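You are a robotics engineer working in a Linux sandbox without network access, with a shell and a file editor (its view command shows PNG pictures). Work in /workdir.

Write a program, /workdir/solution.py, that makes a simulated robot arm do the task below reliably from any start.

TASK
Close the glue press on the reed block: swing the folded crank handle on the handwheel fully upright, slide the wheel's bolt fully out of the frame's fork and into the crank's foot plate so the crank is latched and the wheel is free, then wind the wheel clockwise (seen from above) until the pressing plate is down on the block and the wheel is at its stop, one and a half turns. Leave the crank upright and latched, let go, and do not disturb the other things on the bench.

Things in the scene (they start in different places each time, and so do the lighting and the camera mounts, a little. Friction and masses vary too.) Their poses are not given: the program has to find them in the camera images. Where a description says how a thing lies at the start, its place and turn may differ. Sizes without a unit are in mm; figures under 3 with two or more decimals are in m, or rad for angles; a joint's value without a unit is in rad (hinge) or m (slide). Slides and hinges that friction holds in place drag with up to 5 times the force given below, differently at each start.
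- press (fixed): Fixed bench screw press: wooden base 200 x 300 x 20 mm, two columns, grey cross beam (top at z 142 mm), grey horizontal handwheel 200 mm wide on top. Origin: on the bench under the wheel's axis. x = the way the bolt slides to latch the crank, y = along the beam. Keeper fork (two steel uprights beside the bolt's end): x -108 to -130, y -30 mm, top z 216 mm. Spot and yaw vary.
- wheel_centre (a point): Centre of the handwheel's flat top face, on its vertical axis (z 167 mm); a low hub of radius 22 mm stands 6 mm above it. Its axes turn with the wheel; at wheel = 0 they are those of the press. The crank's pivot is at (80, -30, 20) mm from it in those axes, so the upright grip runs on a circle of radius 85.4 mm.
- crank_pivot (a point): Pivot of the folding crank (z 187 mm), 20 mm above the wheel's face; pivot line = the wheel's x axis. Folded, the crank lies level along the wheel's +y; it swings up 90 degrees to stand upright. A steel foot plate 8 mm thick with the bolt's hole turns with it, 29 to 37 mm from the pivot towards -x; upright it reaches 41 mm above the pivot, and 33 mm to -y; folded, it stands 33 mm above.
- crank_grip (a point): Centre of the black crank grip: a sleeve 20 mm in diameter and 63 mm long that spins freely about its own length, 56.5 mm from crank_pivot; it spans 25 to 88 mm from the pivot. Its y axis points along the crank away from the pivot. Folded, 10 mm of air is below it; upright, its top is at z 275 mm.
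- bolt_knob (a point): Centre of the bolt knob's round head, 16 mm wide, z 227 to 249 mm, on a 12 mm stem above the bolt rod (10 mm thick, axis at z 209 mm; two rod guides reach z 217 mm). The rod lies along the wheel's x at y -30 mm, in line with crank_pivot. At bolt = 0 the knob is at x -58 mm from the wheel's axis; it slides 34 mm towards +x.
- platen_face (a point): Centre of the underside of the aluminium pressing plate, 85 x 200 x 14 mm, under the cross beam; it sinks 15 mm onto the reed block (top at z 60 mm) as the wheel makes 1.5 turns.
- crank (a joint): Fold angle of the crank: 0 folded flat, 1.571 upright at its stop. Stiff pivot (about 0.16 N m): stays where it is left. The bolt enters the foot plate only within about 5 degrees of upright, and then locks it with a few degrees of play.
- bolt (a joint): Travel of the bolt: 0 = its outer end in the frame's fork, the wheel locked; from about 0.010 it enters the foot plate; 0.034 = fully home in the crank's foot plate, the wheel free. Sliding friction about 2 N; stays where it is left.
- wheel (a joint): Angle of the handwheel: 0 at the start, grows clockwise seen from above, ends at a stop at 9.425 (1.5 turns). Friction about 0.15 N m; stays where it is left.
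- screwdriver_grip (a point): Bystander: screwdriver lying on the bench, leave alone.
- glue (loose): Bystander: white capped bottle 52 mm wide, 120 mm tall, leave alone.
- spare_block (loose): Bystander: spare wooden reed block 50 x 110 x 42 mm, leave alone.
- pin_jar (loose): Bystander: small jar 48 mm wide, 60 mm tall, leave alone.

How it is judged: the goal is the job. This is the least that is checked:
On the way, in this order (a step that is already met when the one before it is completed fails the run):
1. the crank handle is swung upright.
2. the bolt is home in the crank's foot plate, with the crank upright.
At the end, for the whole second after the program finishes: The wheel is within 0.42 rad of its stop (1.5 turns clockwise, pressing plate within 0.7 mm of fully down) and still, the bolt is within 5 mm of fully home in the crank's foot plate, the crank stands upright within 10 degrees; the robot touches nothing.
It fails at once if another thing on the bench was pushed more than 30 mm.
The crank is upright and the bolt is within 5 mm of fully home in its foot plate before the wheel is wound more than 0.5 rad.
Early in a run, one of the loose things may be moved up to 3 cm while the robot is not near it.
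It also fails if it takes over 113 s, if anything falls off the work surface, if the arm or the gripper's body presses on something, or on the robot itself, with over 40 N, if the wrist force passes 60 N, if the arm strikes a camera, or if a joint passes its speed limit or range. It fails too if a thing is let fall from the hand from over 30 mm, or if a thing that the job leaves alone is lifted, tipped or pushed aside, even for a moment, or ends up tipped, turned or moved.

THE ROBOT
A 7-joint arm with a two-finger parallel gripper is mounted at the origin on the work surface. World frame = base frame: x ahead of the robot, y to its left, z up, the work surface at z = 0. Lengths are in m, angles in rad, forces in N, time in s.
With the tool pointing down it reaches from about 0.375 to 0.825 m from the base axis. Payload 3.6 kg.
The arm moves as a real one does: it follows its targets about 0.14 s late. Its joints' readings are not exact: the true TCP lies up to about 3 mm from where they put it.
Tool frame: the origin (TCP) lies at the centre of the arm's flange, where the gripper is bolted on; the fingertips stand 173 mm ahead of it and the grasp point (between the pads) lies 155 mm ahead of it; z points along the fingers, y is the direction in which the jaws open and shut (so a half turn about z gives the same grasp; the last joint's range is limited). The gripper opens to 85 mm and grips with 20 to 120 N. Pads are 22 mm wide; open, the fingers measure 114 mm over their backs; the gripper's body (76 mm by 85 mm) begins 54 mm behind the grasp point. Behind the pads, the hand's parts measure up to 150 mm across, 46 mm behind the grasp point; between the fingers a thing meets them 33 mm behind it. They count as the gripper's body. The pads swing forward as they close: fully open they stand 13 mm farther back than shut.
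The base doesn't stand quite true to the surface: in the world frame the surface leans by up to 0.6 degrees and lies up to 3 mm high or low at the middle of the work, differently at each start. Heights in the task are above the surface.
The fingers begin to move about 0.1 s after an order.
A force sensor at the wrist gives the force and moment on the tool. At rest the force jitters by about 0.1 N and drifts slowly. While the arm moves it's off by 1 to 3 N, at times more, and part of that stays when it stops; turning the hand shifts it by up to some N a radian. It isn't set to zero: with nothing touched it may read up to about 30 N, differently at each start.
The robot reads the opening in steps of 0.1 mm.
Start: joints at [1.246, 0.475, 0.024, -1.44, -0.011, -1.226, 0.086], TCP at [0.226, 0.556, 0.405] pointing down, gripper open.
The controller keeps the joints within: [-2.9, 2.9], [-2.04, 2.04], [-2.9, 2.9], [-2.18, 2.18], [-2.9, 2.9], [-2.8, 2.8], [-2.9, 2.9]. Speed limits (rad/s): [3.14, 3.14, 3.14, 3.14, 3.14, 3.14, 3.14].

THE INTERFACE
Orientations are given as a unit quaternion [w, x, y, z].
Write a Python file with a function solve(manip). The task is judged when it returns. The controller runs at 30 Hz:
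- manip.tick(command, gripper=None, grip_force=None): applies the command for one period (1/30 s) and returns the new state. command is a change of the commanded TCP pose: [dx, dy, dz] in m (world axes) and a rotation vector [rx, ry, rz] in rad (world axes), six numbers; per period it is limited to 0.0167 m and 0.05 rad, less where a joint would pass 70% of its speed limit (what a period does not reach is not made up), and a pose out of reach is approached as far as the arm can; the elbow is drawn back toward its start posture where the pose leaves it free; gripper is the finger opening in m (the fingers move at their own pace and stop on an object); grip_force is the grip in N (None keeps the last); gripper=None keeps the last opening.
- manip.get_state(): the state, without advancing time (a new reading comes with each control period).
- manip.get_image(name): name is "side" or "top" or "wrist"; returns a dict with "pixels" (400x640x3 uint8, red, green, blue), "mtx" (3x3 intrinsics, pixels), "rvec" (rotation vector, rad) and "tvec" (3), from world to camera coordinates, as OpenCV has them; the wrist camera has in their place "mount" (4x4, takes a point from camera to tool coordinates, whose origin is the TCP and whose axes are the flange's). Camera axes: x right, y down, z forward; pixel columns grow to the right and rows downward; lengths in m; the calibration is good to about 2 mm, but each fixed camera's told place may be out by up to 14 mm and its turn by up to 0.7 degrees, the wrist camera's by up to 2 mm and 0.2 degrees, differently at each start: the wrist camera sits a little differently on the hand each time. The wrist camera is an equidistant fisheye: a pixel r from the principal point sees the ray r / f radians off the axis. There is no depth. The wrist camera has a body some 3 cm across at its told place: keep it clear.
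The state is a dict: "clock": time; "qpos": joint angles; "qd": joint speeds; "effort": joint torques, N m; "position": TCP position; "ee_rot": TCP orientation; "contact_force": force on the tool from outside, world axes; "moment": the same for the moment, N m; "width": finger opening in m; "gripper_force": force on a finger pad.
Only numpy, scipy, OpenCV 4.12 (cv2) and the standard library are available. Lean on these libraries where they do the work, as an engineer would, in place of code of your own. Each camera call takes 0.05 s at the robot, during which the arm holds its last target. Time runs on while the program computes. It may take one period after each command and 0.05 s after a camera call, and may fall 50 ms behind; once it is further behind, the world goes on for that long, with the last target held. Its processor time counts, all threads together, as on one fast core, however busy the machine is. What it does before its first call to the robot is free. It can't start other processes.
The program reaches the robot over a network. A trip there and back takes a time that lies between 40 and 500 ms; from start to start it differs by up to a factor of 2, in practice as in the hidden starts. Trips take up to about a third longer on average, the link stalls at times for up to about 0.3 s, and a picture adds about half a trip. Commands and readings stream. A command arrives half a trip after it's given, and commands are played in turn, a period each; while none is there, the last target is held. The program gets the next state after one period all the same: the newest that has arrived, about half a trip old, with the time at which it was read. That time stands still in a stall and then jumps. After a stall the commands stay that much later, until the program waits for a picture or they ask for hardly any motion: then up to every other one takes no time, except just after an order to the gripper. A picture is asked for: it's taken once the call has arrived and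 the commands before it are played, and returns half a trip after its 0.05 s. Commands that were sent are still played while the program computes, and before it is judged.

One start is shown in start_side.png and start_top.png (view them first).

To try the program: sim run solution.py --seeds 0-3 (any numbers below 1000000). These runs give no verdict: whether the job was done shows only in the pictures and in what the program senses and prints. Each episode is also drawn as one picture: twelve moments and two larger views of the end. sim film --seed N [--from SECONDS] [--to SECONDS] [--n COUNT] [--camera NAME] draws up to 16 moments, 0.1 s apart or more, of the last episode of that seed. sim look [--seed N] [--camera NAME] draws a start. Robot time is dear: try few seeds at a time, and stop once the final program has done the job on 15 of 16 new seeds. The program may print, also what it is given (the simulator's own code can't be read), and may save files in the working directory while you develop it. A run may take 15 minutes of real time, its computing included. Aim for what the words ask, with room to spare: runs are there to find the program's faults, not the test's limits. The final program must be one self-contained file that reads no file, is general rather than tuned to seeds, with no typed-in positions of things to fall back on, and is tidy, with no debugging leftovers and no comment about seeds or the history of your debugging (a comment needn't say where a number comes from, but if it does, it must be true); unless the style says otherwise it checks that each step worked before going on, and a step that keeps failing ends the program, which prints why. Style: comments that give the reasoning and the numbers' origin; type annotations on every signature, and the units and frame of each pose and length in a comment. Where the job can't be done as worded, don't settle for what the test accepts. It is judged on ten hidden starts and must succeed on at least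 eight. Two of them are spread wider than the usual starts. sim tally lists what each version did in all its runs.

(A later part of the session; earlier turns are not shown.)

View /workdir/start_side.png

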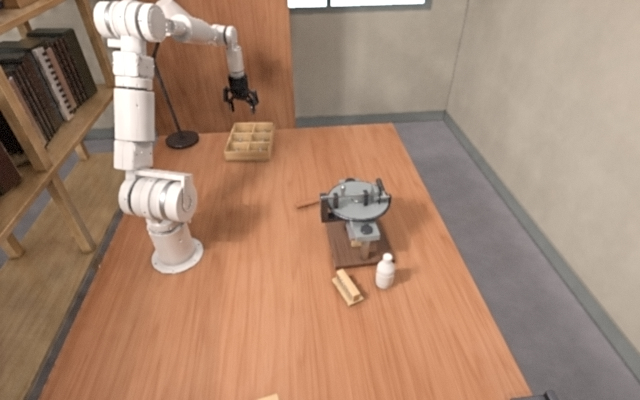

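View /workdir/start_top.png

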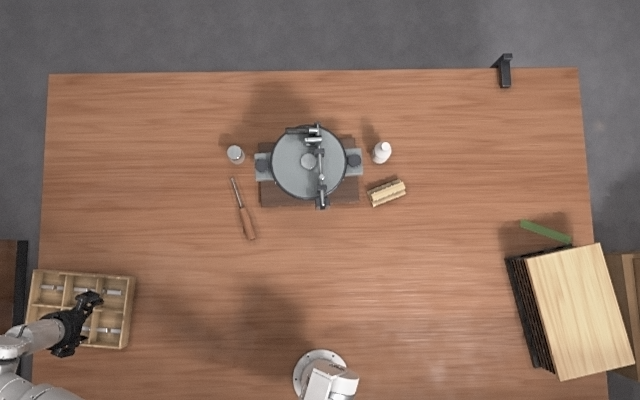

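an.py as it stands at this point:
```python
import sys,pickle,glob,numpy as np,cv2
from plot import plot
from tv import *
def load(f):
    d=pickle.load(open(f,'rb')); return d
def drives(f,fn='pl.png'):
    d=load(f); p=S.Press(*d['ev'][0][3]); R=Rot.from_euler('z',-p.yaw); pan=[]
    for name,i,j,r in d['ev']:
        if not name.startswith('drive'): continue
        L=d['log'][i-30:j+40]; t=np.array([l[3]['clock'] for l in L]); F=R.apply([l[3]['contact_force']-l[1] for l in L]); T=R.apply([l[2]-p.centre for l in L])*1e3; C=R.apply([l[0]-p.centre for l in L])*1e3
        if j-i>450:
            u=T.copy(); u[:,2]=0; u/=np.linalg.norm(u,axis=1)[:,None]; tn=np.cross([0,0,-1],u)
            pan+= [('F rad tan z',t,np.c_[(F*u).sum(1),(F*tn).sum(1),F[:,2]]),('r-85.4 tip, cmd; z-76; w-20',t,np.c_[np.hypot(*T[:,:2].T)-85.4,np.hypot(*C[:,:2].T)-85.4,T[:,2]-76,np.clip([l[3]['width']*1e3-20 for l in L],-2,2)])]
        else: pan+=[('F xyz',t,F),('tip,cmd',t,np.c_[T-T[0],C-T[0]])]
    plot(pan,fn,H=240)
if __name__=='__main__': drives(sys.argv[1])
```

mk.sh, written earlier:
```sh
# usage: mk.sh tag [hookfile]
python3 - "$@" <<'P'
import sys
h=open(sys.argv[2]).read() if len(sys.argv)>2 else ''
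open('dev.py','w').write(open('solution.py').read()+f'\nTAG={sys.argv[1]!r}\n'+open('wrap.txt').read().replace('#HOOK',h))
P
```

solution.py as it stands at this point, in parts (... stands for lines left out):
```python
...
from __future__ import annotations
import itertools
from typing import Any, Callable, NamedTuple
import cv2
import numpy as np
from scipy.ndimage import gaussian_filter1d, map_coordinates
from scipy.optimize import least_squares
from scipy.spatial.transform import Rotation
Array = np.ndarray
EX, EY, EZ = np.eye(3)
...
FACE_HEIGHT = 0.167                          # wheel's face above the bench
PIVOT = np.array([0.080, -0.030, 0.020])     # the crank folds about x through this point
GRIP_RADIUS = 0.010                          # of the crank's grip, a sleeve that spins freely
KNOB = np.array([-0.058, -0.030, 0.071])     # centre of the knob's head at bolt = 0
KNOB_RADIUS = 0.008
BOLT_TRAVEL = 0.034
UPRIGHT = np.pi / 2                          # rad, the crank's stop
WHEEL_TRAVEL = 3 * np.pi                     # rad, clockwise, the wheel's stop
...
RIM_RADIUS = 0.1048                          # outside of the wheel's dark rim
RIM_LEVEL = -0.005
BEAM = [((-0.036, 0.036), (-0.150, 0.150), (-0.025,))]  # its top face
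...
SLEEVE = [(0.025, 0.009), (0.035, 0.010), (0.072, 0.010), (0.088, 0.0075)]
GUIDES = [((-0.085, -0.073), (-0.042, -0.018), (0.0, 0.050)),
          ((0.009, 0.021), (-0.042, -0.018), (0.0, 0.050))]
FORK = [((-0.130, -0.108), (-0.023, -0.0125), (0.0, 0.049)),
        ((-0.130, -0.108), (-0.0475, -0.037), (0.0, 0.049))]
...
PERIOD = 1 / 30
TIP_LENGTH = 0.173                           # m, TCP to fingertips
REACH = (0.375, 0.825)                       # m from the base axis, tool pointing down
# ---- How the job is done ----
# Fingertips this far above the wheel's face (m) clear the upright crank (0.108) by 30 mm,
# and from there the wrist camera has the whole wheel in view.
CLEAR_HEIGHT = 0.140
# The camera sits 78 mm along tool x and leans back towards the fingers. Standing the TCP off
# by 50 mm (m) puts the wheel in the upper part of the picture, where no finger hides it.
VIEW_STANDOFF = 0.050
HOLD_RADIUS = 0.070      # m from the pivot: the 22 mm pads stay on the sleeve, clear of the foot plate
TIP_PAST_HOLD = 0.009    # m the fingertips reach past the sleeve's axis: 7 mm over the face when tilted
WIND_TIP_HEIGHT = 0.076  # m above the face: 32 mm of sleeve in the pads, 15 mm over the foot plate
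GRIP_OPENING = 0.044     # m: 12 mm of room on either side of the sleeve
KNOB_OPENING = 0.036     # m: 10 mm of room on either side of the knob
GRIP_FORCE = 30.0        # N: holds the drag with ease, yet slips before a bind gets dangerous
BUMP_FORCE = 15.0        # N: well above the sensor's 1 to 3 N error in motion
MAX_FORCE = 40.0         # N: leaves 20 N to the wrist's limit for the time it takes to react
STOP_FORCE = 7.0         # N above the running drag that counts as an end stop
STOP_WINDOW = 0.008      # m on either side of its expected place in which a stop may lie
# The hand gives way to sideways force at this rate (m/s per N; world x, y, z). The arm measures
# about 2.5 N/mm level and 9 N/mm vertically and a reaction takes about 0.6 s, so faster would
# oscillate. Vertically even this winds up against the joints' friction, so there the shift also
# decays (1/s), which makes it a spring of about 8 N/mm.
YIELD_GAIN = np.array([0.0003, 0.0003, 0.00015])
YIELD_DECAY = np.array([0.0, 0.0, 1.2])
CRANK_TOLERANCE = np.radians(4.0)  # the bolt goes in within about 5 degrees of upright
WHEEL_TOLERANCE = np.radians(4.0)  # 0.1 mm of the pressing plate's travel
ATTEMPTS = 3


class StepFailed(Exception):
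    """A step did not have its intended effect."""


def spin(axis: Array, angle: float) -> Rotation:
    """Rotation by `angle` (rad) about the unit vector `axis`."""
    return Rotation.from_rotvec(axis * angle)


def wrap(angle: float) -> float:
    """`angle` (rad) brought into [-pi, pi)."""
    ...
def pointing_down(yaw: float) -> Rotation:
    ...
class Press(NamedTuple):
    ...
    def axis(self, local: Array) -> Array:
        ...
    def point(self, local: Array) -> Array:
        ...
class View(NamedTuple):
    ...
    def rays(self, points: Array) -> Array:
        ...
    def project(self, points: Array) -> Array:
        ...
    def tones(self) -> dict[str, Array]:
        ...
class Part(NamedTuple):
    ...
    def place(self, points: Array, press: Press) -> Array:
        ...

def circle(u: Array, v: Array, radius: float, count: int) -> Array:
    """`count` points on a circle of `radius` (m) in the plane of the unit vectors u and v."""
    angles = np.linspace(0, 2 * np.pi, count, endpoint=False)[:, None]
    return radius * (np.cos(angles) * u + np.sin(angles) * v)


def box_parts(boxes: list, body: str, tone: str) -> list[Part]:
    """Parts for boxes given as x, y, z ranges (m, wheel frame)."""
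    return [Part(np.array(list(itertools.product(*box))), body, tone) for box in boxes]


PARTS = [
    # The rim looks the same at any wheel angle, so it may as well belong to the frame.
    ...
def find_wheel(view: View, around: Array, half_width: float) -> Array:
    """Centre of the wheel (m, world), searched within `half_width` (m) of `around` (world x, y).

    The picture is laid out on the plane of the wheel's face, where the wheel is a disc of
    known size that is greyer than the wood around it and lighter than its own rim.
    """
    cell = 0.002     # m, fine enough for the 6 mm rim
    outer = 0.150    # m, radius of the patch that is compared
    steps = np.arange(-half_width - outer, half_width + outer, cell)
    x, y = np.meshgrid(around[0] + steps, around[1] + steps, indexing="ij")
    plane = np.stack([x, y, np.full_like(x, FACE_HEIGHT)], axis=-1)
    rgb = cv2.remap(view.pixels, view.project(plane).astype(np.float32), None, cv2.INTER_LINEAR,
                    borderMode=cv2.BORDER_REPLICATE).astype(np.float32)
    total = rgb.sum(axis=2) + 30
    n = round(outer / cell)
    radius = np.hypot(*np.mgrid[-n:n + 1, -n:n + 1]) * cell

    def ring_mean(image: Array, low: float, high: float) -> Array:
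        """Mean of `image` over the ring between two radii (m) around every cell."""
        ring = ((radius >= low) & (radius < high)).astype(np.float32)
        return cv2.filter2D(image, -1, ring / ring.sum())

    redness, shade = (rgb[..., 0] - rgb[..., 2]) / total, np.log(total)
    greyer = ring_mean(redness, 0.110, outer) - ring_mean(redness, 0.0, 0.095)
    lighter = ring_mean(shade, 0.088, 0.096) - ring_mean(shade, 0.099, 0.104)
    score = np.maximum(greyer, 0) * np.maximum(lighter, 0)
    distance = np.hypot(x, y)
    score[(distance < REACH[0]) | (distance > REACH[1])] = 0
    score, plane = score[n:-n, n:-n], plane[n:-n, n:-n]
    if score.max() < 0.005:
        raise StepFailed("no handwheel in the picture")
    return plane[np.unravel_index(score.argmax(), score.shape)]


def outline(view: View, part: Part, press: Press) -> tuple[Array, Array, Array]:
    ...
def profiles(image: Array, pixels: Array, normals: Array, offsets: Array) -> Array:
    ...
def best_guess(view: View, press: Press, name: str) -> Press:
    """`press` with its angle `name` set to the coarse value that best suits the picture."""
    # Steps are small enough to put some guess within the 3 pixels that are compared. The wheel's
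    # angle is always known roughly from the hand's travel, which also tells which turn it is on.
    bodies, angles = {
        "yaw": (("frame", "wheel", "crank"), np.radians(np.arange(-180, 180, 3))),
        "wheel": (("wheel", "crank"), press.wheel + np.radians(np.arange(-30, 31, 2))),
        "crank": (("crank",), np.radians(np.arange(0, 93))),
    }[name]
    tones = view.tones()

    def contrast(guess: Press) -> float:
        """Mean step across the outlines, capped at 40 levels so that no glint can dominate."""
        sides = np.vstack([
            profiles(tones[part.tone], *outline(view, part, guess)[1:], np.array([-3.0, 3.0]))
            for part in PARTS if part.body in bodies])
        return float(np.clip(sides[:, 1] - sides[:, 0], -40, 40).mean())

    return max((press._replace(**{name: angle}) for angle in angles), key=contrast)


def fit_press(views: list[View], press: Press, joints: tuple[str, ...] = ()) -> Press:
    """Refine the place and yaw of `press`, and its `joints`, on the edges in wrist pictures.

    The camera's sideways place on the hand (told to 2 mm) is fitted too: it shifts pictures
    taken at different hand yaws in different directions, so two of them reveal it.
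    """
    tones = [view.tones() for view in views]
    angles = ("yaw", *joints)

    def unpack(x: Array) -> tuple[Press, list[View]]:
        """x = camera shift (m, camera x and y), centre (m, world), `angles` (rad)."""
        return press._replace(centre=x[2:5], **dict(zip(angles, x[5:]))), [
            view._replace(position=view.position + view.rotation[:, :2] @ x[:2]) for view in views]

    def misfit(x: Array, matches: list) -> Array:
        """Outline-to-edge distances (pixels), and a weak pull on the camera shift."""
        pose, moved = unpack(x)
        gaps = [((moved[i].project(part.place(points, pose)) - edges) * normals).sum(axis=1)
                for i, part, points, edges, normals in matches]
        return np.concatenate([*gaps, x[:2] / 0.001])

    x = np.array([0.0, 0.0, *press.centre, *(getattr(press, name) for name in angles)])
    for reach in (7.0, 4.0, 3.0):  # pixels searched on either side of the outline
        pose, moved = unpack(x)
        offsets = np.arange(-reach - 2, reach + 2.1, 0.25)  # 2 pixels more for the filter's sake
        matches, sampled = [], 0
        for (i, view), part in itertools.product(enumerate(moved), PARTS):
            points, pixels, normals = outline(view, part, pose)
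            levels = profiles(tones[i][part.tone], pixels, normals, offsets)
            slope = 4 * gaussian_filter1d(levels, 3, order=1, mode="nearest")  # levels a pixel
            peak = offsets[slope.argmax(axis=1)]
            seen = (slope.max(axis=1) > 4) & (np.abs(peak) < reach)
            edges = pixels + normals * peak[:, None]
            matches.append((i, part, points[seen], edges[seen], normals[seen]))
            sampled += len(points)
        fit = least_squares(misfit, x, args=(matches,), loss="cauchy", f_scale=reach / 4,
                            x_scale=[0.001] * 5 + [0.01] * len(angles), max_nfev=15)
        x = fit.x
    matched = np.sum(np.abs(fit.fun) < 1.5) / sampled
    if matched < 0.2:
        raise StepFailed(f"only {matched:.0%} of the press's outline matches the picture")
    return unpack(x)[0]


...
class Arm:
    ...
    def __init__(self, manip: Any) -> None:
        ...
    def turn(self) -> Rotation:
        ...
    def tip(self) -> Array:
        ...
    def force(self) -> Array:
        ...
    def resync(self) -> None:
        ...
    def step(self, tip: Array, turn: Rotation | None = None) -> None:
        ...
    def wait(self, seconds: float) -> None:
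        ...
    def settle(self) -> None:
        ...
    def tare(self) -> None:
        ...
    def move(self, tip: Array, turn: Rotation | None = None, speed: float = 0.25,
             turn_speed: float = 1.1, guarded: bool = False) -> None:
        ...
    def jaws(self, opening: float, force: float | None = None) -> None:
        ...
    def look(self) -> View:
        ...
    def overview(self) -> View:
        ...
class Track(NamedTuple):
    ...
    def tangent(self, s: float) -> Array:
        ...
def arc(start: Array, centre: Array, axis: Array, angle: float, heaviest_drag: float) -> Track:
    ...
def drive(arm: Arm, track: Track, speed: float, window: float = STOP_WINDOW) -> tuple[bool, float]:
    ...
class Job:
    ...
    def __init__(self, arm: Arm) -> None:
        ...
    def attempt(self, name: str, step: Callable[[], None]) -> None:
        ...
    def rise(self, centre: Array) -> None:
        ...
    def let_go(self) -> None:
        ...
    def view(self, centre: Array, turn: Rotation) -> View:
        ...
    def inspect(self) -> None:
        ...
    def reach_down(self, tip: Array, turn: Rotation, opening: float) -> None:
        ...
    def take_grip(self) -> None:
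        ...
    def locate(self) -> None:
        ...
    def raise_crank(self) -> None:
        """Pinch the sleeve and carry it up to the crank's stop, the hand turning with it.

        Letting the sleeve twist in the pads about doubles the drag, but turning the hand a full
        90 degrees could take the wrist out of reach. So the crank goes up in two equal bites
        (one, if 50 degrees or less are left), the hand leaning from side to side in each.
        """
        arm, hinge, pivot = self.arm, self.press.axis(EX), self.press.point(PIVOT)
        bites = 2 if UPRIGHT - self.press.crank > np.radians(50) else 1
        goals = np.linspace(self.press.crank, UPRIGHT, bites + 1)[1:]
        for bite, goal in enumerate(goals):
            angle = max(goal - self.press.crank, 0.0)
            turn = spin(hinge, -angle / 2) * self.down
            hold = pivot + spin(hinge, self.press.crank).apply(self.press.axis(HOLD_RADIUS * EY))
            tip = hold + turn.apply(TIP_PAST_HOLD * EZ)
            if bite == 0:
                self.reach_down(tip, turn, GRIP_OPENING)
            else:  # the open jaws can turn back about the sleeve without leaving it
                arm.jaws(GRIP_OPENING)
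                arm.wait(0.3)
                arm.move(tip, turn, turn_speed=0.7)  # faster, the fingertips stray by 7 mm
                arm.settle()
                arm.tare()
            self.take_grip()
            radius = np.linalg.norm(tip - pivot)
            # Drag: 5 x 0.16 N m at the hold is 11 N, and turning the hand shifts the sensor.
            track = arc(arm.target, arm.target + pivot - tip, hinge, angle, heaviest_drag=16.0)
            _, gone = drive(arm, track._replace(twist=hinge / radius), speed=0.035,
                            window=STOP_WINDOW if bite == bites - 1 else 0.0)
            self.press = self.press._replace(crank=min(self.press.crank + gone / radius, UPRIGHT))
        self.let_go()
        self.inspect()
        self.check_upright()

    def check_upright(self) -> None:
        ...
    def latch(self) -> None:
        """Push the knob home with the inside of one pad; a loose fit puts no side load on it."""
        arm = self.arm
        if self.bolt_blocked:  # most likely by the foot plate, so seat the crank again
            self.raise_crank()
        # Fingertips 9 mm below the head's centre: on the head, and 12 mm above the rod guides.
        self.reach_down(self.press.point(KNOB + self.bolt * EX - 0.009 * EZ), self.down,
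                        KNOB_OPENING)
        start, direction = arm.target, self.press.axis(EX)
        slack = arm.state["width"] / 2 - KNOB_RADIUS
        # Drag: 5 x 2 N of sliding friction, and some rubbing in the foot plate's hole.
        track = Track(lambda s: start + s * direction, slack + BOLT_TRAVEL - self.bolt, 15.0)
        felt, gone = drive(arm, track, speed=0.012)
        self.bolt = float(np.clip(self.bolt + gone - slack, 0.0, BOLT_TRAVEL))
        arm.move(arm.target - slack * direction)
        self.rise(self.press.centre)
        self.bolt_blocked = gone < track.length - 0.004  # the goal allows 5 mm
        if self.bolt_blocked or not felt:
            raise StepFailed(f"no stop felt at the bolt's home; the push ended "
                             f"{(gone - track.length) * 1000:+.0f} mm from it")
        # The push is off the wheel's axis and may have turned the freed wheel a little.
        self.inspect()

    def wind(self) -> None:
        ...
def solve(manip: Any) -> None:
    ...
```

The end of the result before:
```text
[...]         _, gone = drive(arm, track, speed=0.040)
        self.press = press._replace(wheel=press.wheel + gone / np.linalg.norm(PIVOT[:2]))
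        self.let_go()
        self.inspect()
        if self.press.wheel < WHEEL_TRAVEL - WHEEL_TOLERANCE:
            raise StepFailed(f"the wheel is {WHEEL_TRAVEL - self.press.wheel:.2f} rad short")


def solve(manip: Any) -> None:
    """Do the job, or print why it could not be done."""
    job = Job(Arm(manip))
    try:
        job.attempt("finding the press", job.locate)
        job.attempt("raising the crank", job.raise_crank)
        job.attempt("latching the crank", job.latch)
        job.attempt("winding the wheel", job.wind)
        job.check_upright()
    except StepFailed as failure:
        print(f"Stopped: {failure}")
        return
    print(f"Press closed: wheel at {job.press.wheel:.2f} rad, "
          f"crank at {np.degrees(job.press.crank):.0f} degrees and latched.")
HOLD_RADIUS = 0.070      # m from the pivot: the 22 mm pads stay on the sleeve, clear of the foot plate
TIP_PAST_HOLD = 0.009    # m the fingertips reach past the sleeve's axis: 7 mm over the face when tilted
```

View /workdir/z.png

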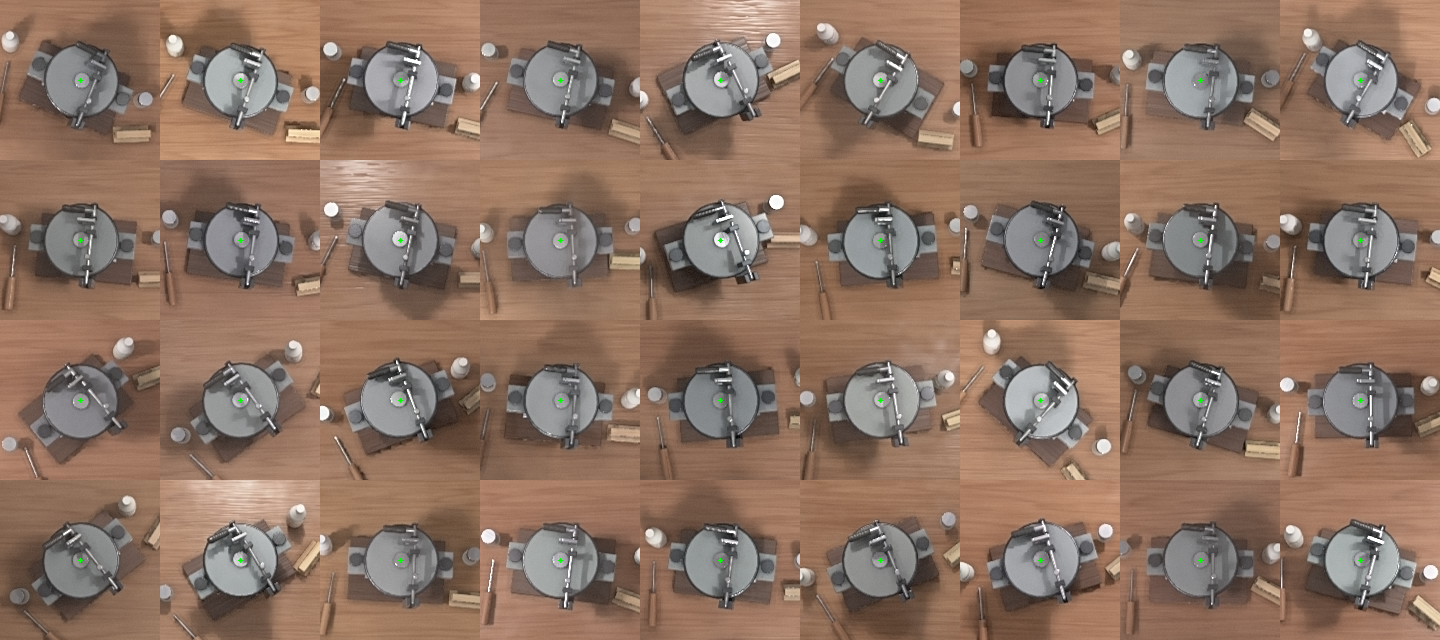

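```bash
cd /workdir; cat > ed.py <<'E'
s=open('solution.py').read()
def between(a,b,new):
    global s
    i=s.index(a); j=s.index(b,i) if b else len(s); s=s[:i]+new+s[j:]
def rep(a,b):
    global s
    assert s.count(a)==1,a; s=s.replace(a,b)
rep("# m from the pivot: the 22 mm pads stay on the sleeve, clear of the foot plate","# m from the pivot: the 22 mm pads are on the sleeve, off the foot plate")
rep("# m the fingertips reach past the sleeve's axis: 7 mm over the face when tilted","# m past the sleeve's axis: tilted fingertips stay 7 mm over the face")
rep("# N: holds the drag with ease, yet slips before a bind gets dangerous","# N: two pads then carry the heaviest drag (11 N) without slipping")
between("# The hand gives way","YIELD_GAIN =",'''# The hand gives way to sideways force at this rate (m/s per N; world x, y, z). The arm measures
# about 2.5 N/mm level and 9 N/mm vertically and a reaction takes about 0.6 s, so the rate must
# be low. Vertically even this winds up against the joints' friction, so there the shift also
# decays (1/s), which makes it a spring of about 8 N/mm.
''')
rep("# faster, the fingertips stray by 7 mm","# slowly: the fingertips stray as it turns")
rep("if score.max() < 0.005:","if score.max() < 0.01:  # the wheel has scored 0.035 to 0.09 in test pictures")
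rep("    if matched < 0.2:","    if matched < 0.2:  # a good fit matches about half: the rest is hidden behind other parts")
rep("(slope.max(axis=1) > 4) & (np.abs(peak) < reach)","(slope.max(axis=1) > 4) & (np.abs(peak) < reach)  # a clear edge, within reach")
rep("# m, 0 folded","# m, 0 folded") if False else None
rep("# Steps are small enough to put some guess within the 3 pixels that are compared. The wheel's","# Steps are small enough to put some guess near the 3 pixels that are compared. The wheel's")
rep("def box_parts(boxes: list,","def box_parts(boxes: list[tuple],")
rep("def misfit(x: Array, matches: list)","def misfit(x: Array, matches: list[tuple])")
rep('''def spin(axis: Array, angle: float) -> Rotation:
    """Rotation by `angle` (rad) about the unit vector `axis`."""''','''def spin(axis: Array, angle: float) -> Rotation:
    """Rotation by the vector `axis` * `angle`: for a unit axis, by `angle` (rad) about it."""''')
open('solution.py','w').write(s)
E
python3 ed.py; awk 'length>100' solution.py
cat > h1.txt <<'E'
_d=drive; _n=[0]
def drive(arm,track,speed,window=STOP_WINDOW):
    _n[0]+=1
    if _n[0]==2: return _d(arm,track._replace(length=track.length-0.018),speed,0.0)
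    return _d(arm,track,speed,window)
_c=Job.check_upright
Job.check_upright=lambda s: None if _n[0]==2 else _c(s)
E
cat > h2.txt <<'E'
_d=drive; _n=[0]
def drive(arm,track,speed,window=STOP_WINDOW):
    _n[0]+=1
    if _n[0]==4: return _d(arm,track._replace(length=track.length*0.45),speed,0.0)
    return _d(arm,track,speed,window)
E
sh mk.sh f h1.txt; mv dev.py dev1.py; sh mk.sh g h2.txt; mv dev.py dev2.py; sim run dev1.py --seeds 311; sim run dev2.py --seeds 323
```

```text
seed 311: ran (105.45 s, 1.23 s of it while the program computed)
  peaks (forces smoothed over 0.04 s; joint_speed as a share of its limit): {'wrist_N': 44.46, 'joint_speed': 0.36}
  printed:
      [locate 0.0-9.9 Fmax 2.3] [475.1 -70.2 167.5] yaw 8.6 wheel 0.0 crank 0.5
      [drive 15.9-18.9 Fmax 8.7] False +0.0mm w 19.8
      [drive 24.1-26.6 Fmax 9.3] False +0.2mm w 19.8
      [inspect 27.7-31.0 Fmax 3.1] [475.1 -70.2 167.5] yaw 8.6 wheel 0.7 crank 74.9
      [drive 35.2-38.3 Fmax 43.5] False -22.8mm w 36.0
    latching the crank: no stop felt at the bolt's home; the push ended -23 mm from it
      [inspect 40.8-43.5 Fmax 2.6] [475.1 -70.2 167.5] yaw 8.6 wheel -0.1 crank 74.9
      [drive 48.9-53.4 Fmax 29.2] True +0.6mm w 19.8
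      [inspect 54.5-57.7 Fmax 3.6] [475.1 -70.2 167.5] yaw 8.6 wheel 0.8 crank 89.0
      [drive 61.8-67.1 Fmax 22.8] True +0.2mm w 36.0
      [inspect 68.4-71.5 Fmax 2.0] [475.1 -70.2 167.5] yaw 8.6 wheel -0.2 crank 89.0
      [drive 77.1-100.7 Fmax 14.3] True +1.8mm w 20.0
      [inspect 101.8-104.0 Fmax 2.7] [475.1 -70.2 167.5] yaw 8.6 wheel 539.7 crank 91.1
    Press closed: wheel at 9.42 rad, crank at 91 degrees and latched.
      qmax [1.24 0.48 0.36 1.95 0.39 1.42 1.85]
seed 311 drawn, picture: /workdir/pics/film_23_311.png
1 run
seed 323: ran (94.08 s, 1.3 s of it while the program computed)
  peaks (forces smoothed over 0.04 s; joint_speed as a share of its limit): {'wrist_N': 18.95, 'joint_speed': 0.34}
  printed:
      [locate 0.0-10.4 Fmax 2.3] [635.3  -9.8 162.6] yaw -14.7 wheel 0.0 crank 15.5
      [drive 16.3-19.0 Fmax 6.7] False +0.0mm w 19.8
      [drive 23.5-27.6 Fmax 11.9] True -0.7mm w 19.8
      [inspect 28.7-31.8 Fmax 3.4] [635.3  -9.8 162.6] yaw -14.7 wheel 1.1 crank 89.9
      [drive 36.1-41.5 Fmax 18.9] True +1.1mm w 36.0
      [inspect 42.9-45.4 Fmax 1.9] [635.3  -9.8 162.6] yaw -14.7 wheel 0.2 crank 89.7
      [drive 50.9-61.7 Fmax 15.5] False +0.0mm w 20.0
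      [inspect 62.8-65.8 Fmax 5.0] [635.3  -9.8 162.6] yaw -14.7 wheel 245.8 crank 79.0
    winding the wheel: the wheel is 5.14 rad short
      [inspect 66.9-68.7 Fmax 0.5] [635.3  -9.8 162.6] yaw -14.7 wheel 245.9 crank 78.6
      [drive 74.3-88.6 Fmax 17.5] True -1.6mm w 20.0
      [inspect 89.8-92.6 Fmax 4.8] [635.3  -9.8 162.6] yaw -14.7 wheel 540.2 crank 89.9
    Press closed: wheel at 9.43 rad, crank at 90 degrees and latched.
      qmax [1.25 0.84 0.25 1.57 0.37 1.73 1.5 ]
seed 323 drawn, picture: /workdir/pics/film_24_323.png
1 run
```

```bash
cd /workdir; python3 - <<'E'
from an import *
d=load(glob.glob('d/g_*')[0]); ins=[e for e in d['ev'] if e[0]=='inspect']; out=[]
for k in (2,4):
    v=wv(*d['ims'][3+k][1:]); p=S.Press(*ins[k][3]); out.append(draw(v,p,3))
    for c in (1.4,1.57): print(fmt(S.fit_press([v],p._replace(crank=c),('wheel','crank'))),info())
cv2.imwrite('z.png',np.hstack(out))
E
```

View /workdir/z.png

```text
[636.3  -8.2 162.2] yaw -14.40 wheel 245.8 crank 79.0 shift [ 0. -0.] 140:+0.01 58:-0.98 28:+0.76 43:+0.25 49:-0.24 44:-0.58 23:-0.43
[636.3  -8.1 162.2] yaw -14.36 wheel 245.9 crank 91.0 shift [ 0. -0.] 140:-0.00 58:-0.83 28:+0.77 43:+0.24 50:-0.32 45:-0.38 36:+0.41
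[635.7  -8.3 161.6] yaw -14.44 wheel 540.3 crank 82.3 shift [ 0. -0.] 132:-0.01 59:-0.92 29:+0.54 43:+0.24 52:-0.29 24:-0.67 9:+0.06
[635.7  -8.3 161.7] yaw -14.47 wheel 540.2 crank 89.9 shift [-0. -0.] 133:+0.01 59:-0.94 30:+0.51 43:+0.23 52:-0.28 24:-0.75 52:+0.02
numpy/_core/fromnumeric.py:3860: RuntimeWarning: Mean of empty slice.
  return _methods._mean(a, axis=axis, dtype=dtype,
numpy/_core/_methods.py:144: RuntimeWarning: invalid value encountered in scalar divide
  ret = ret.dtype.type(ret / rcount)
```

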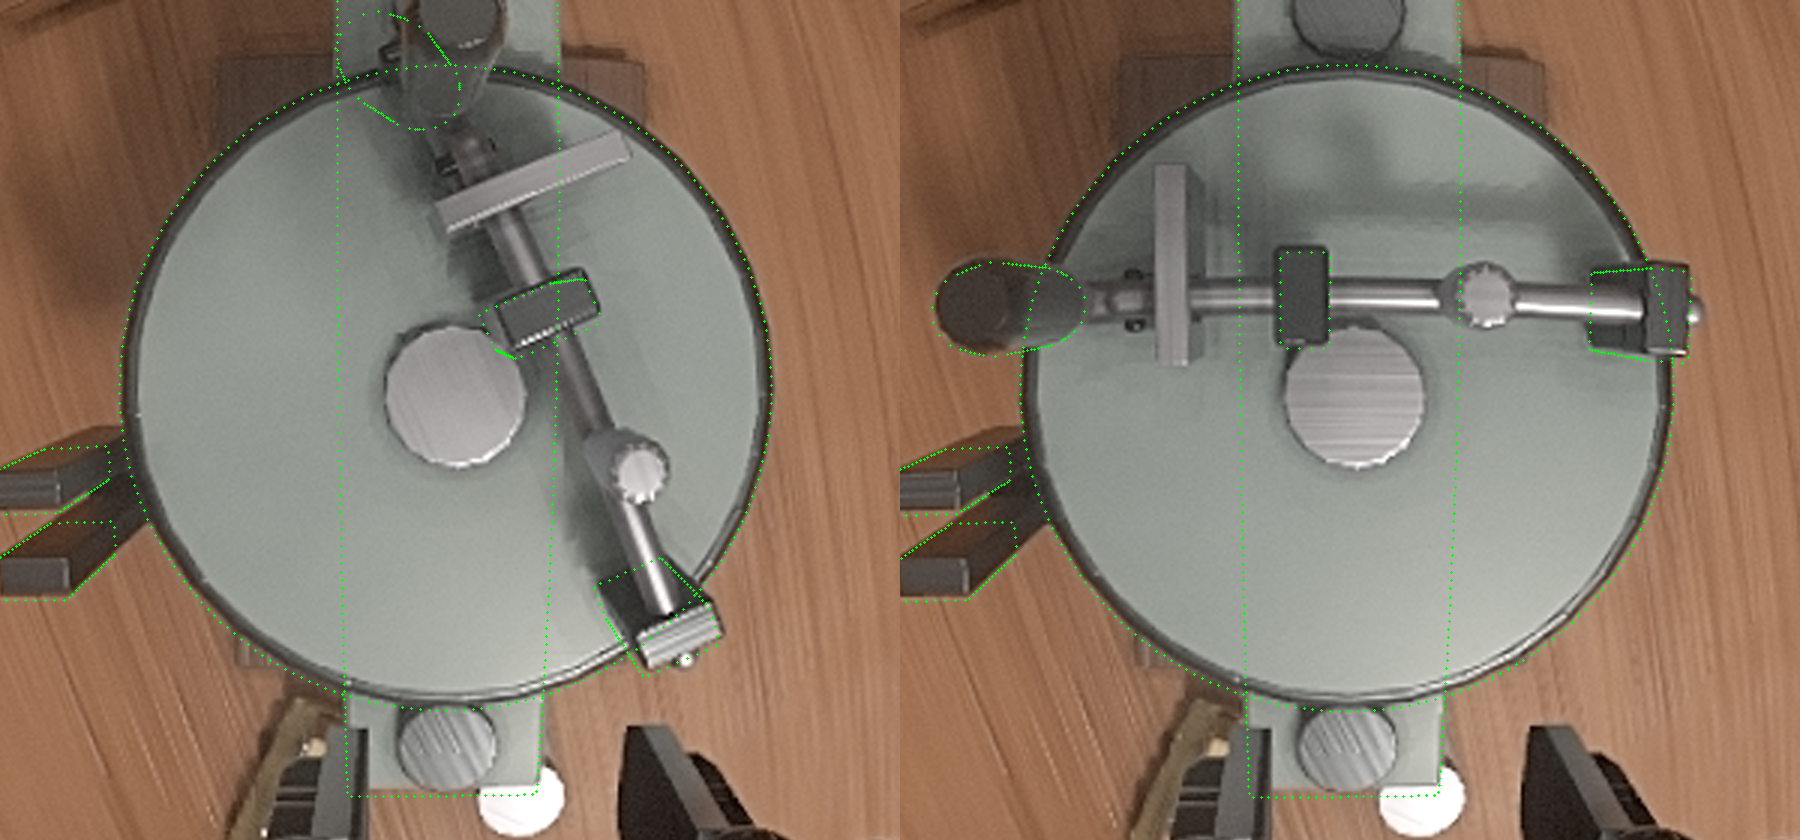

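```bash
cd /workdir; python3 - <<'E'
s=open('solution.py').read()
s=s.replace("felt, gone = drive(arm, track, speed=0.012)","felt, gone = drive(arm, track, speed=0.009)  # slowly, as the way may be blocked")
open('solution.py','w').write(s)
E
md5sum solution.py; sim run solution.py --seeds 1000-1003; sim run solution.py --seeds 1004-1007
```

```text
e9af5e9cc035801a3d46c204f8ac86fd  solution.py
seed 1000: ran (78.22 s, 0.83 s of it while the program computed)
  peaks (forces smoothed over 0.04 s; joint_speed as a share of its limit): {'wrist_N': 18.09, 'joint_speed': 0.36}
  printed:
    Press closed: wheel at 9.42 rad, crank at 90 degrees and latched.
seed 1001: ran (83.56 s, 0.93 s of it while the program computed)
  peaks (forces smoothed over 0.04 s; joint_speed as a share of its limit): {'wrist_N': 21.19, 'joint_speed': 0.36}
  printed:
    Press closed: wheel at 9.44 rad, crank at 90 degrees and latched.
seed 1002: ran (81.63 s, 0.94 s of it while the program computed)
  peaks (forces smoothed over 0.04 s; joint_speed as a share of its limit): {'wrist_N': 21.23, 'joint_speed': 0.34}
  printed:
    Press closed: wheel at 9.42 rad, crank at 91 degrees and latched.
seed 1003: ran (81.19 s, 1.01 s of it while the program computed)
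  peaks (forces smoothed over 0.04 s; joint_speed as a share of its limit): {'wrist_N': 22.76, 'joint_speed': 0.34}
  printed:
    Press closed: wheel at 9.43 rad, crank at 89 degrees and latched.
seed 1000 drawn, picture: /workdir/pics/film_28_1000.png
seed 1001 drawn, picture: /workdir/pics/film_28_1001.png
seed 1002 drawn, picture: /workdir/pics/film_28_1002.png
seed 1003 drawn, picture: /workdir/pics/film_28_1003.png
4 run
seed 1004: ran (81.33 s, 0.92 s of it while the program computed)
  peaks (forces smoothed over 0.04 s; joint_speed as a share of its limit): {'wrist_N': 24.0, 'joint_speed': 0.36}
  printed:
    Press closed: wheel at 9.43 rad, crank at 89 degrees and latched.
seed 1005: ran (80.31 s, 0.95 s of it while the program computed)
  peaks (forces smoothed over 0.04 s; joint_speed as a share of its limit): {'wrist_N': 25.49, 'joint_speed': 0.35}
  printed:
    Press closed: wheel at 9.44 rad, crank at 89 degrees and latched.
seed 1006: ran (79.85 s, 0.93 s of it while the program computed)
  peaks (forces smoothed over 0.04 s; joint_speed as a share of its limit): {'wrist_N': 23.14, 'joint_speed': 0.37}
  printed:
    Press closed: wheel at 9.43 rad, crank at 89 degrees and latched.
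seed 1007: ran (79.93 s, 0.85 s of it while the program computed)
  peaks (forces smoothed over 0.04 s; joint_speed as a share of its limit): {'wrist_N': 21.19, 'joint_speed': 0.36}
  printed:
    Press closed: wheel at 9.42 rad, crank at 90 degrees and latched.
seed 1004 drawn, picture: /workdir/pics/film_32_1004.png
seed 1005 drawn, picture: /workdir/pics/film_32_1005.png
seed 1006 drawn, picture: /workdir/pics/film_32_1006.png
seed 1007 drawn, picture: /workdir/pics/film_32_1007.png
4 run
```

```bash
cd /workdir; sim run solution.py --seeds 1008-1011; sim run solution.py --seeds 1012-1015; sim tally; python3 - <<'E'
import cv2,glob,numpy as np
fs=[glob.glob(f'pics/film_*_{s}.png')[0] for s in range(1000,1016)]
I=[cv2.imread(f) for f in fs]
W=[cv2.resize(i[700:960,170:470],None,fx=1.5,fy=1.5,interpolation=cv2.INTER_CUBIC) for i in I]
cv2.imwrite('z.png',np.vstack([np.hstack(W[i:i+4]) for i in range(0,16,4)]))
S=[cv2.resize(np.hstack([i[55:195,90:240],i[505:645,990:1140]]),None,fx=1.5,fy=1.5,interpolation=cv2.INTER_CUBIC) for i in I]
cv2.imwrite('m.png',np.vstack([np.hstack(S[i:i+4]) for i in range(0,16,4)]))
E
```

View /workdir/z.png

View /workdir/m.png

```text
seed 1008: ran (81.28 s, 0.92 s of it while the program computed)
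  peaks (forces smoothed over 0.04 s; joint_speed as a share of its limit): {'wrist_N': 23.06, 'joint_speed': 0.36}
  printed:
    Press closed: wheel at 9.43 rad, crank at 89 degrees and latched.
seed 1009: ran (81.89 s, 0.91 s of it while the program computed)
  peaks (forces smoothed over 0.04 s; joint_speed as a share of its limit): {'wrist_N': 22.42, 'joint_speed': 0.36}
  printed:
    Press closed: wheel at 9.44 rad, crank at 89 degrees and latched.
seed 1010: ran (78.58 s, 0.94 s of it while the program computed)
  peaks (forces smoothed over 0.04 s; joint_speed as a share of its limit): {'wrist_N': 24.5, 'joint_speed': 0.35}
  printed:
    Press closed: wheel at 9.43 rad, crank at 90 degrees and latched.
seed 1011: ran (80.91 s, 0.89 s of it while the program computed)
  peaks (forces smoothed over 0.04 s; joint_speed as a share of its limit): {'wrist_N': 26.31, 'joint_speed': 0.37}
  printed:
    Press closed: wheel at 9.43 rad, crank at 89 degrees and latched.
seed 1008 drawn, picture: /workdir/pics/film_36_1008.png
seed 1009 drawn, picture: /workdir/pics/film_36_1009.png
seed 1010 drawn, picture: /workdir/pics/film_36_1010.png
seed 1011 drawn, picture: /workdir/pics/film_36_1011.png
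4 run
seed 1012: ran (80.19 s, 0.89 s of it while the program computed)
  peaks (forces smoothed over 0.04 s; joint_speed as a share of its limit): {'wrist_N': 20.75, 'joint_speed': 0.36}
  printed:
    Press closed: wheel at 9.43 rad, crank at 91 degrees and latched.
seed 1013: ran (83.49 s, 0.95 s of it while the program computed)
  peaks (forces smoothed over 0.04 s; joint_speed as a share of its limit): {'wrist_N': 22.77, 'joint_speed': 0.35}
  printed:
    Press closed: wheel at 9.44 rad, crank at 89 degrees and latched.
seed 1014: ran (81.18 s, 0.89 s of it while the program computed)
  peaks (forces smoothed over 0.04 s; joint_speed as a share of its limit): {'wrist_N': 24.93, 'joint_speed': 0.35}
  printed:
    Press closed: wheel at 9.42 rad, crank at 91 degrees and latched.
seed 1015: ran (79.86 s, 0.88 s of it while the program computed)
  peaks (forces smoothed over 0.04 s; joint_speed as a share of its limit): {'wrist_N': 25.43, 'joint_speed': 0.38}
  printed:
    Press closed: wheel at 9.43 rad, crank at 89 degrees and latched.
seed 1012 drawn, picture: /workdir/pics/film_40_1012.png
seed 1013 drawn, picture: /workdir/pics/film_40_1013.png
seed 1014 drawn, picture: /workdir/pics/film_40_1014.png
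seed 1015 drawn, picture: /workdir/pics/film_40_1015.png
4 run
version 1, p0.py: 2 runs, on seeds 0-1; peak wrist force 0 N, highest fall 0 mm, largest shift of a thing to be left alone 0 mm
version 2, p1.py: 3 runs, on seeds 0-2; peak wrist force 3 N, highest fall 0 mm, largest shift of a thing to be left alone 0 mm
version 3, dev.py: 2 runs, on seeds 0-1; peak wrist force 28 N, highest fall 0 mm, largest shift of a thing to be left alone 0 mm
version 4, dev.py: 4 runs, on seeds 0,2,14-15; peak wrist force 44 N, highest fall 0 mm, largest shift of a thing to be left alone 0 mm
version 5, dev.py: 3 runs, on seeds 2,14-15; peak wrist force 34 N, highest fall 0 mm, largest shift of a thing to be left alone 0 mm
version 6, dev.py: 4 runs, on seeds 14-15,100-101; peak wrist force 34 N, highest fall 0 mm, largest shift of a thing to be left alone 0 mm
version 7, dev.py: 4 runs, on seeds 15,101-103; peak wrist force 32 N, highest fall 0 mm, largest shift of a thing to be left alone 0 mm
version 8, dev1.py: 1 runs, on seeds 311; peak wrist force 44 N, highest fall 0 mm, largest shift of a thing to be left alone 0 mm
version 9, dev2.py: 1 runs, on seeds 323; peak wrist force 19 N, highest fall 0 mm, largest shift of a thing to be left alone 0 mm
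version 10, solution.py as it stands: 16 runs, on seeds 1000-1015; peak wrist force 26 N, highest fall 0 mm, largest shift of a thing to be left alone 0 mm
```

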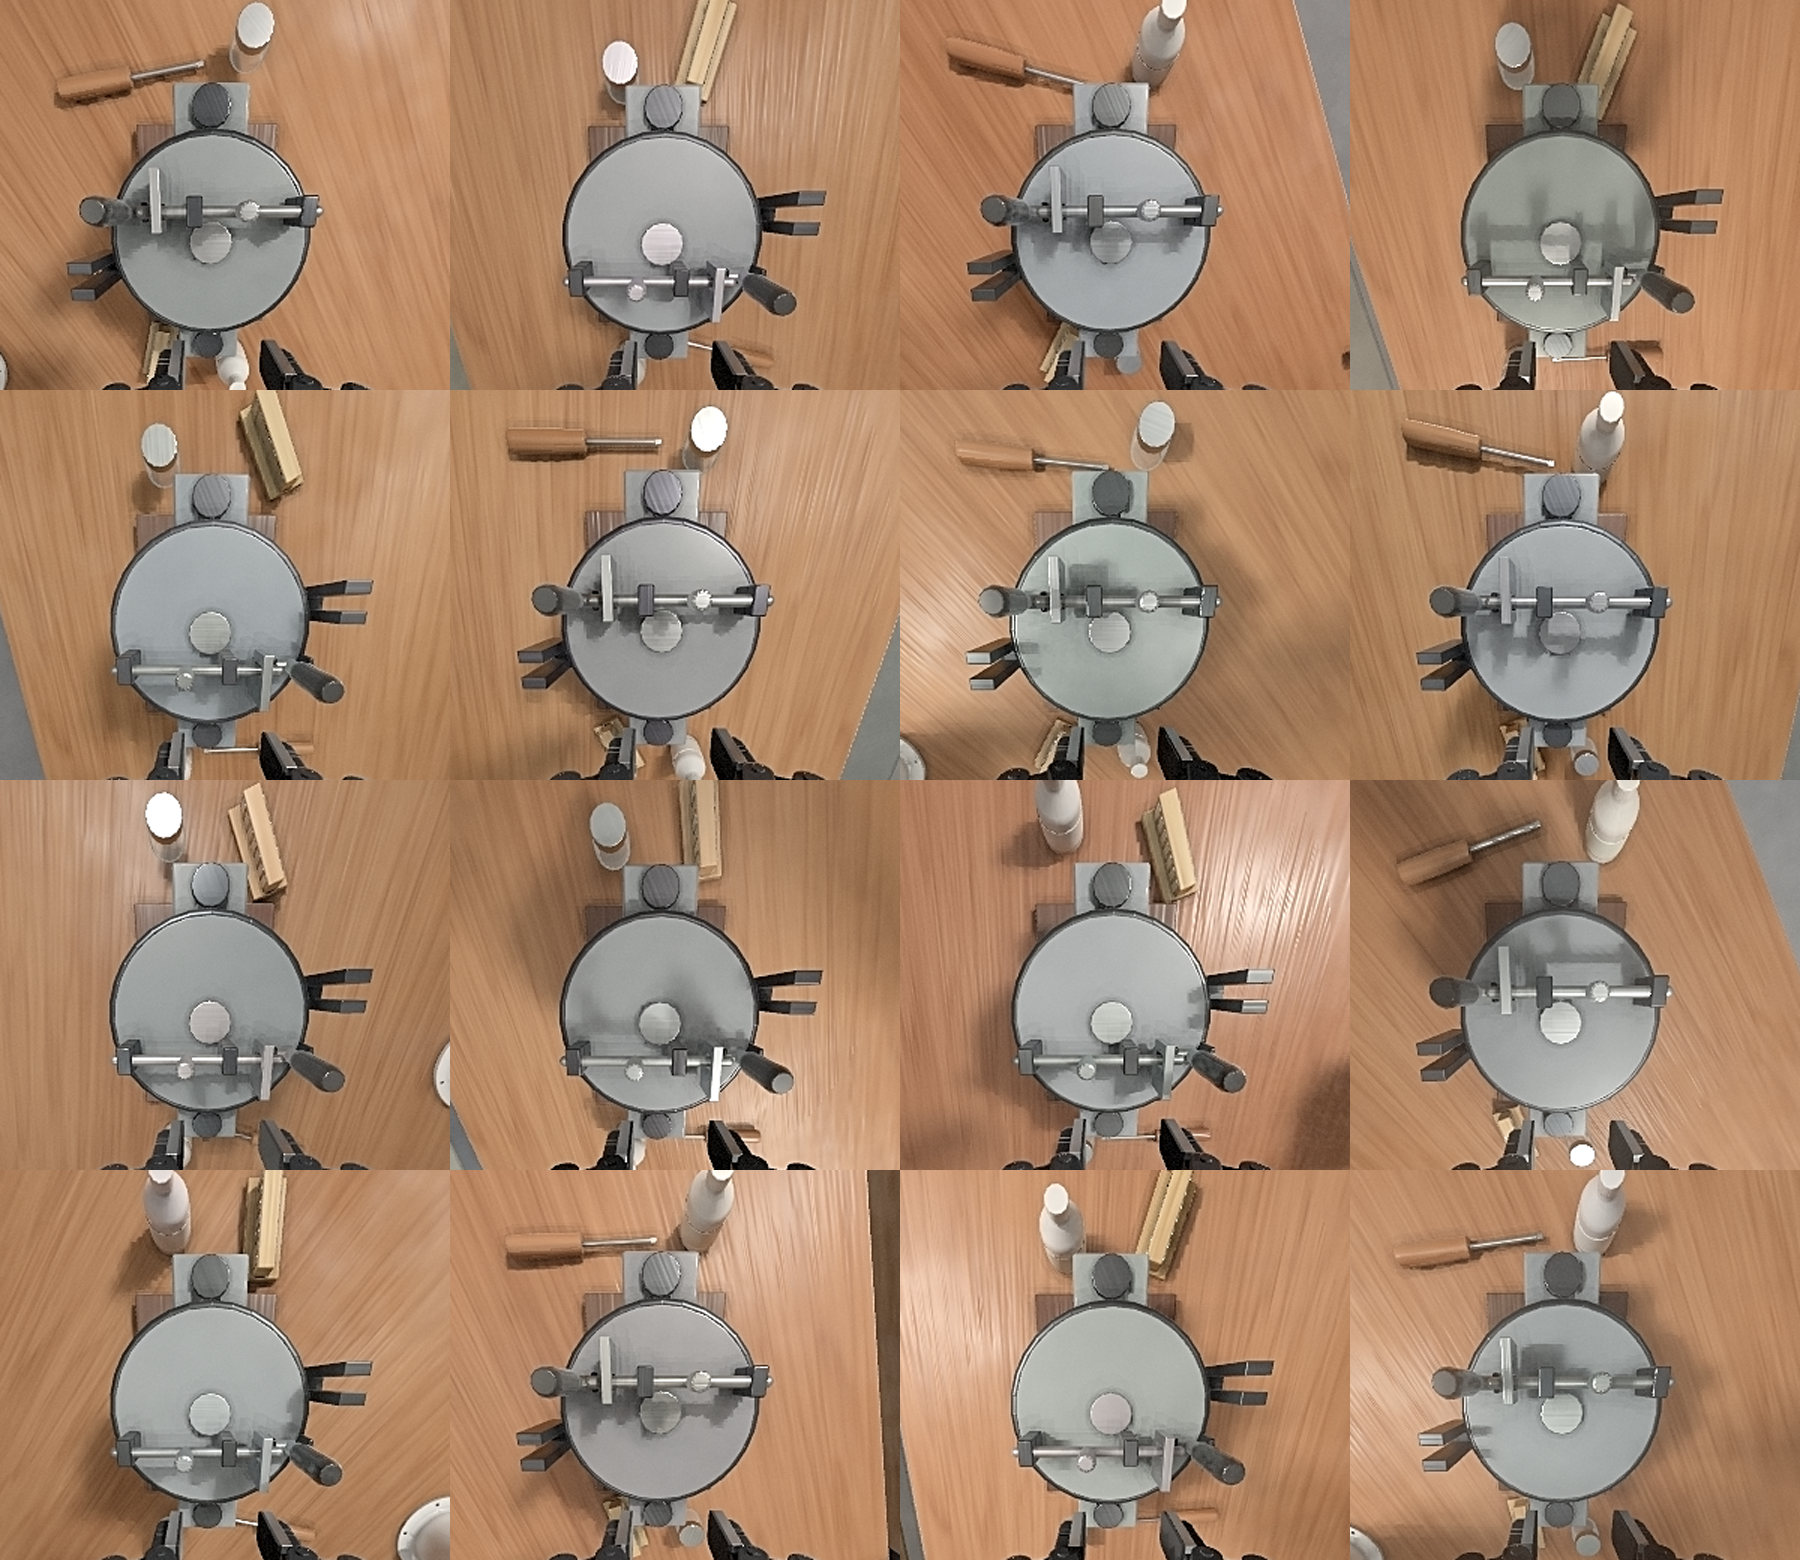

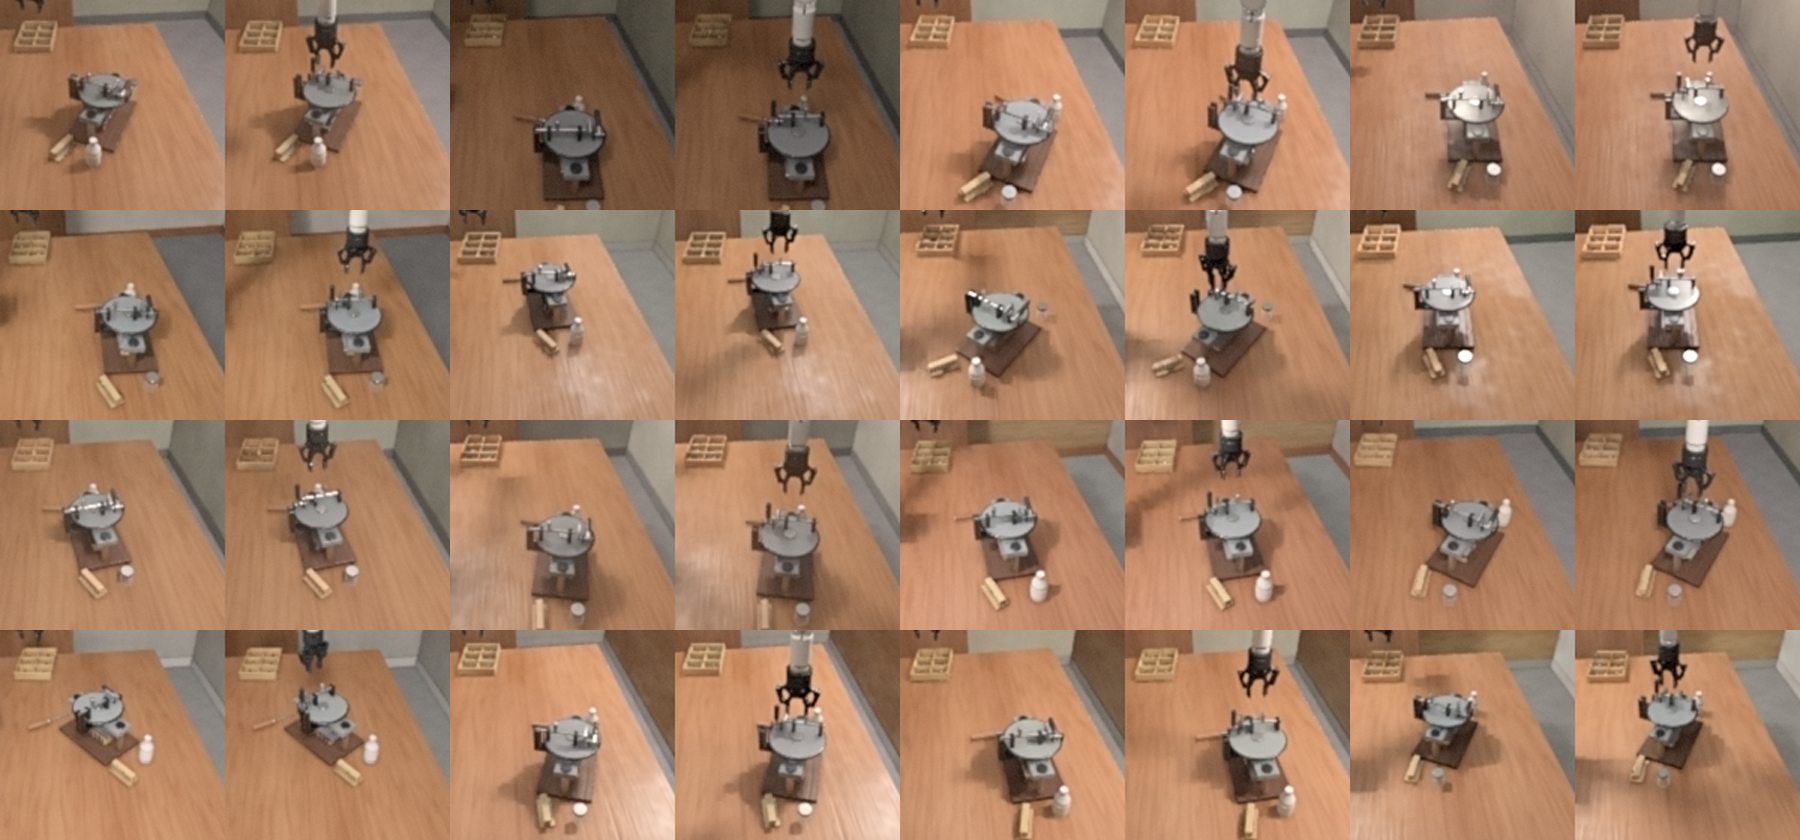

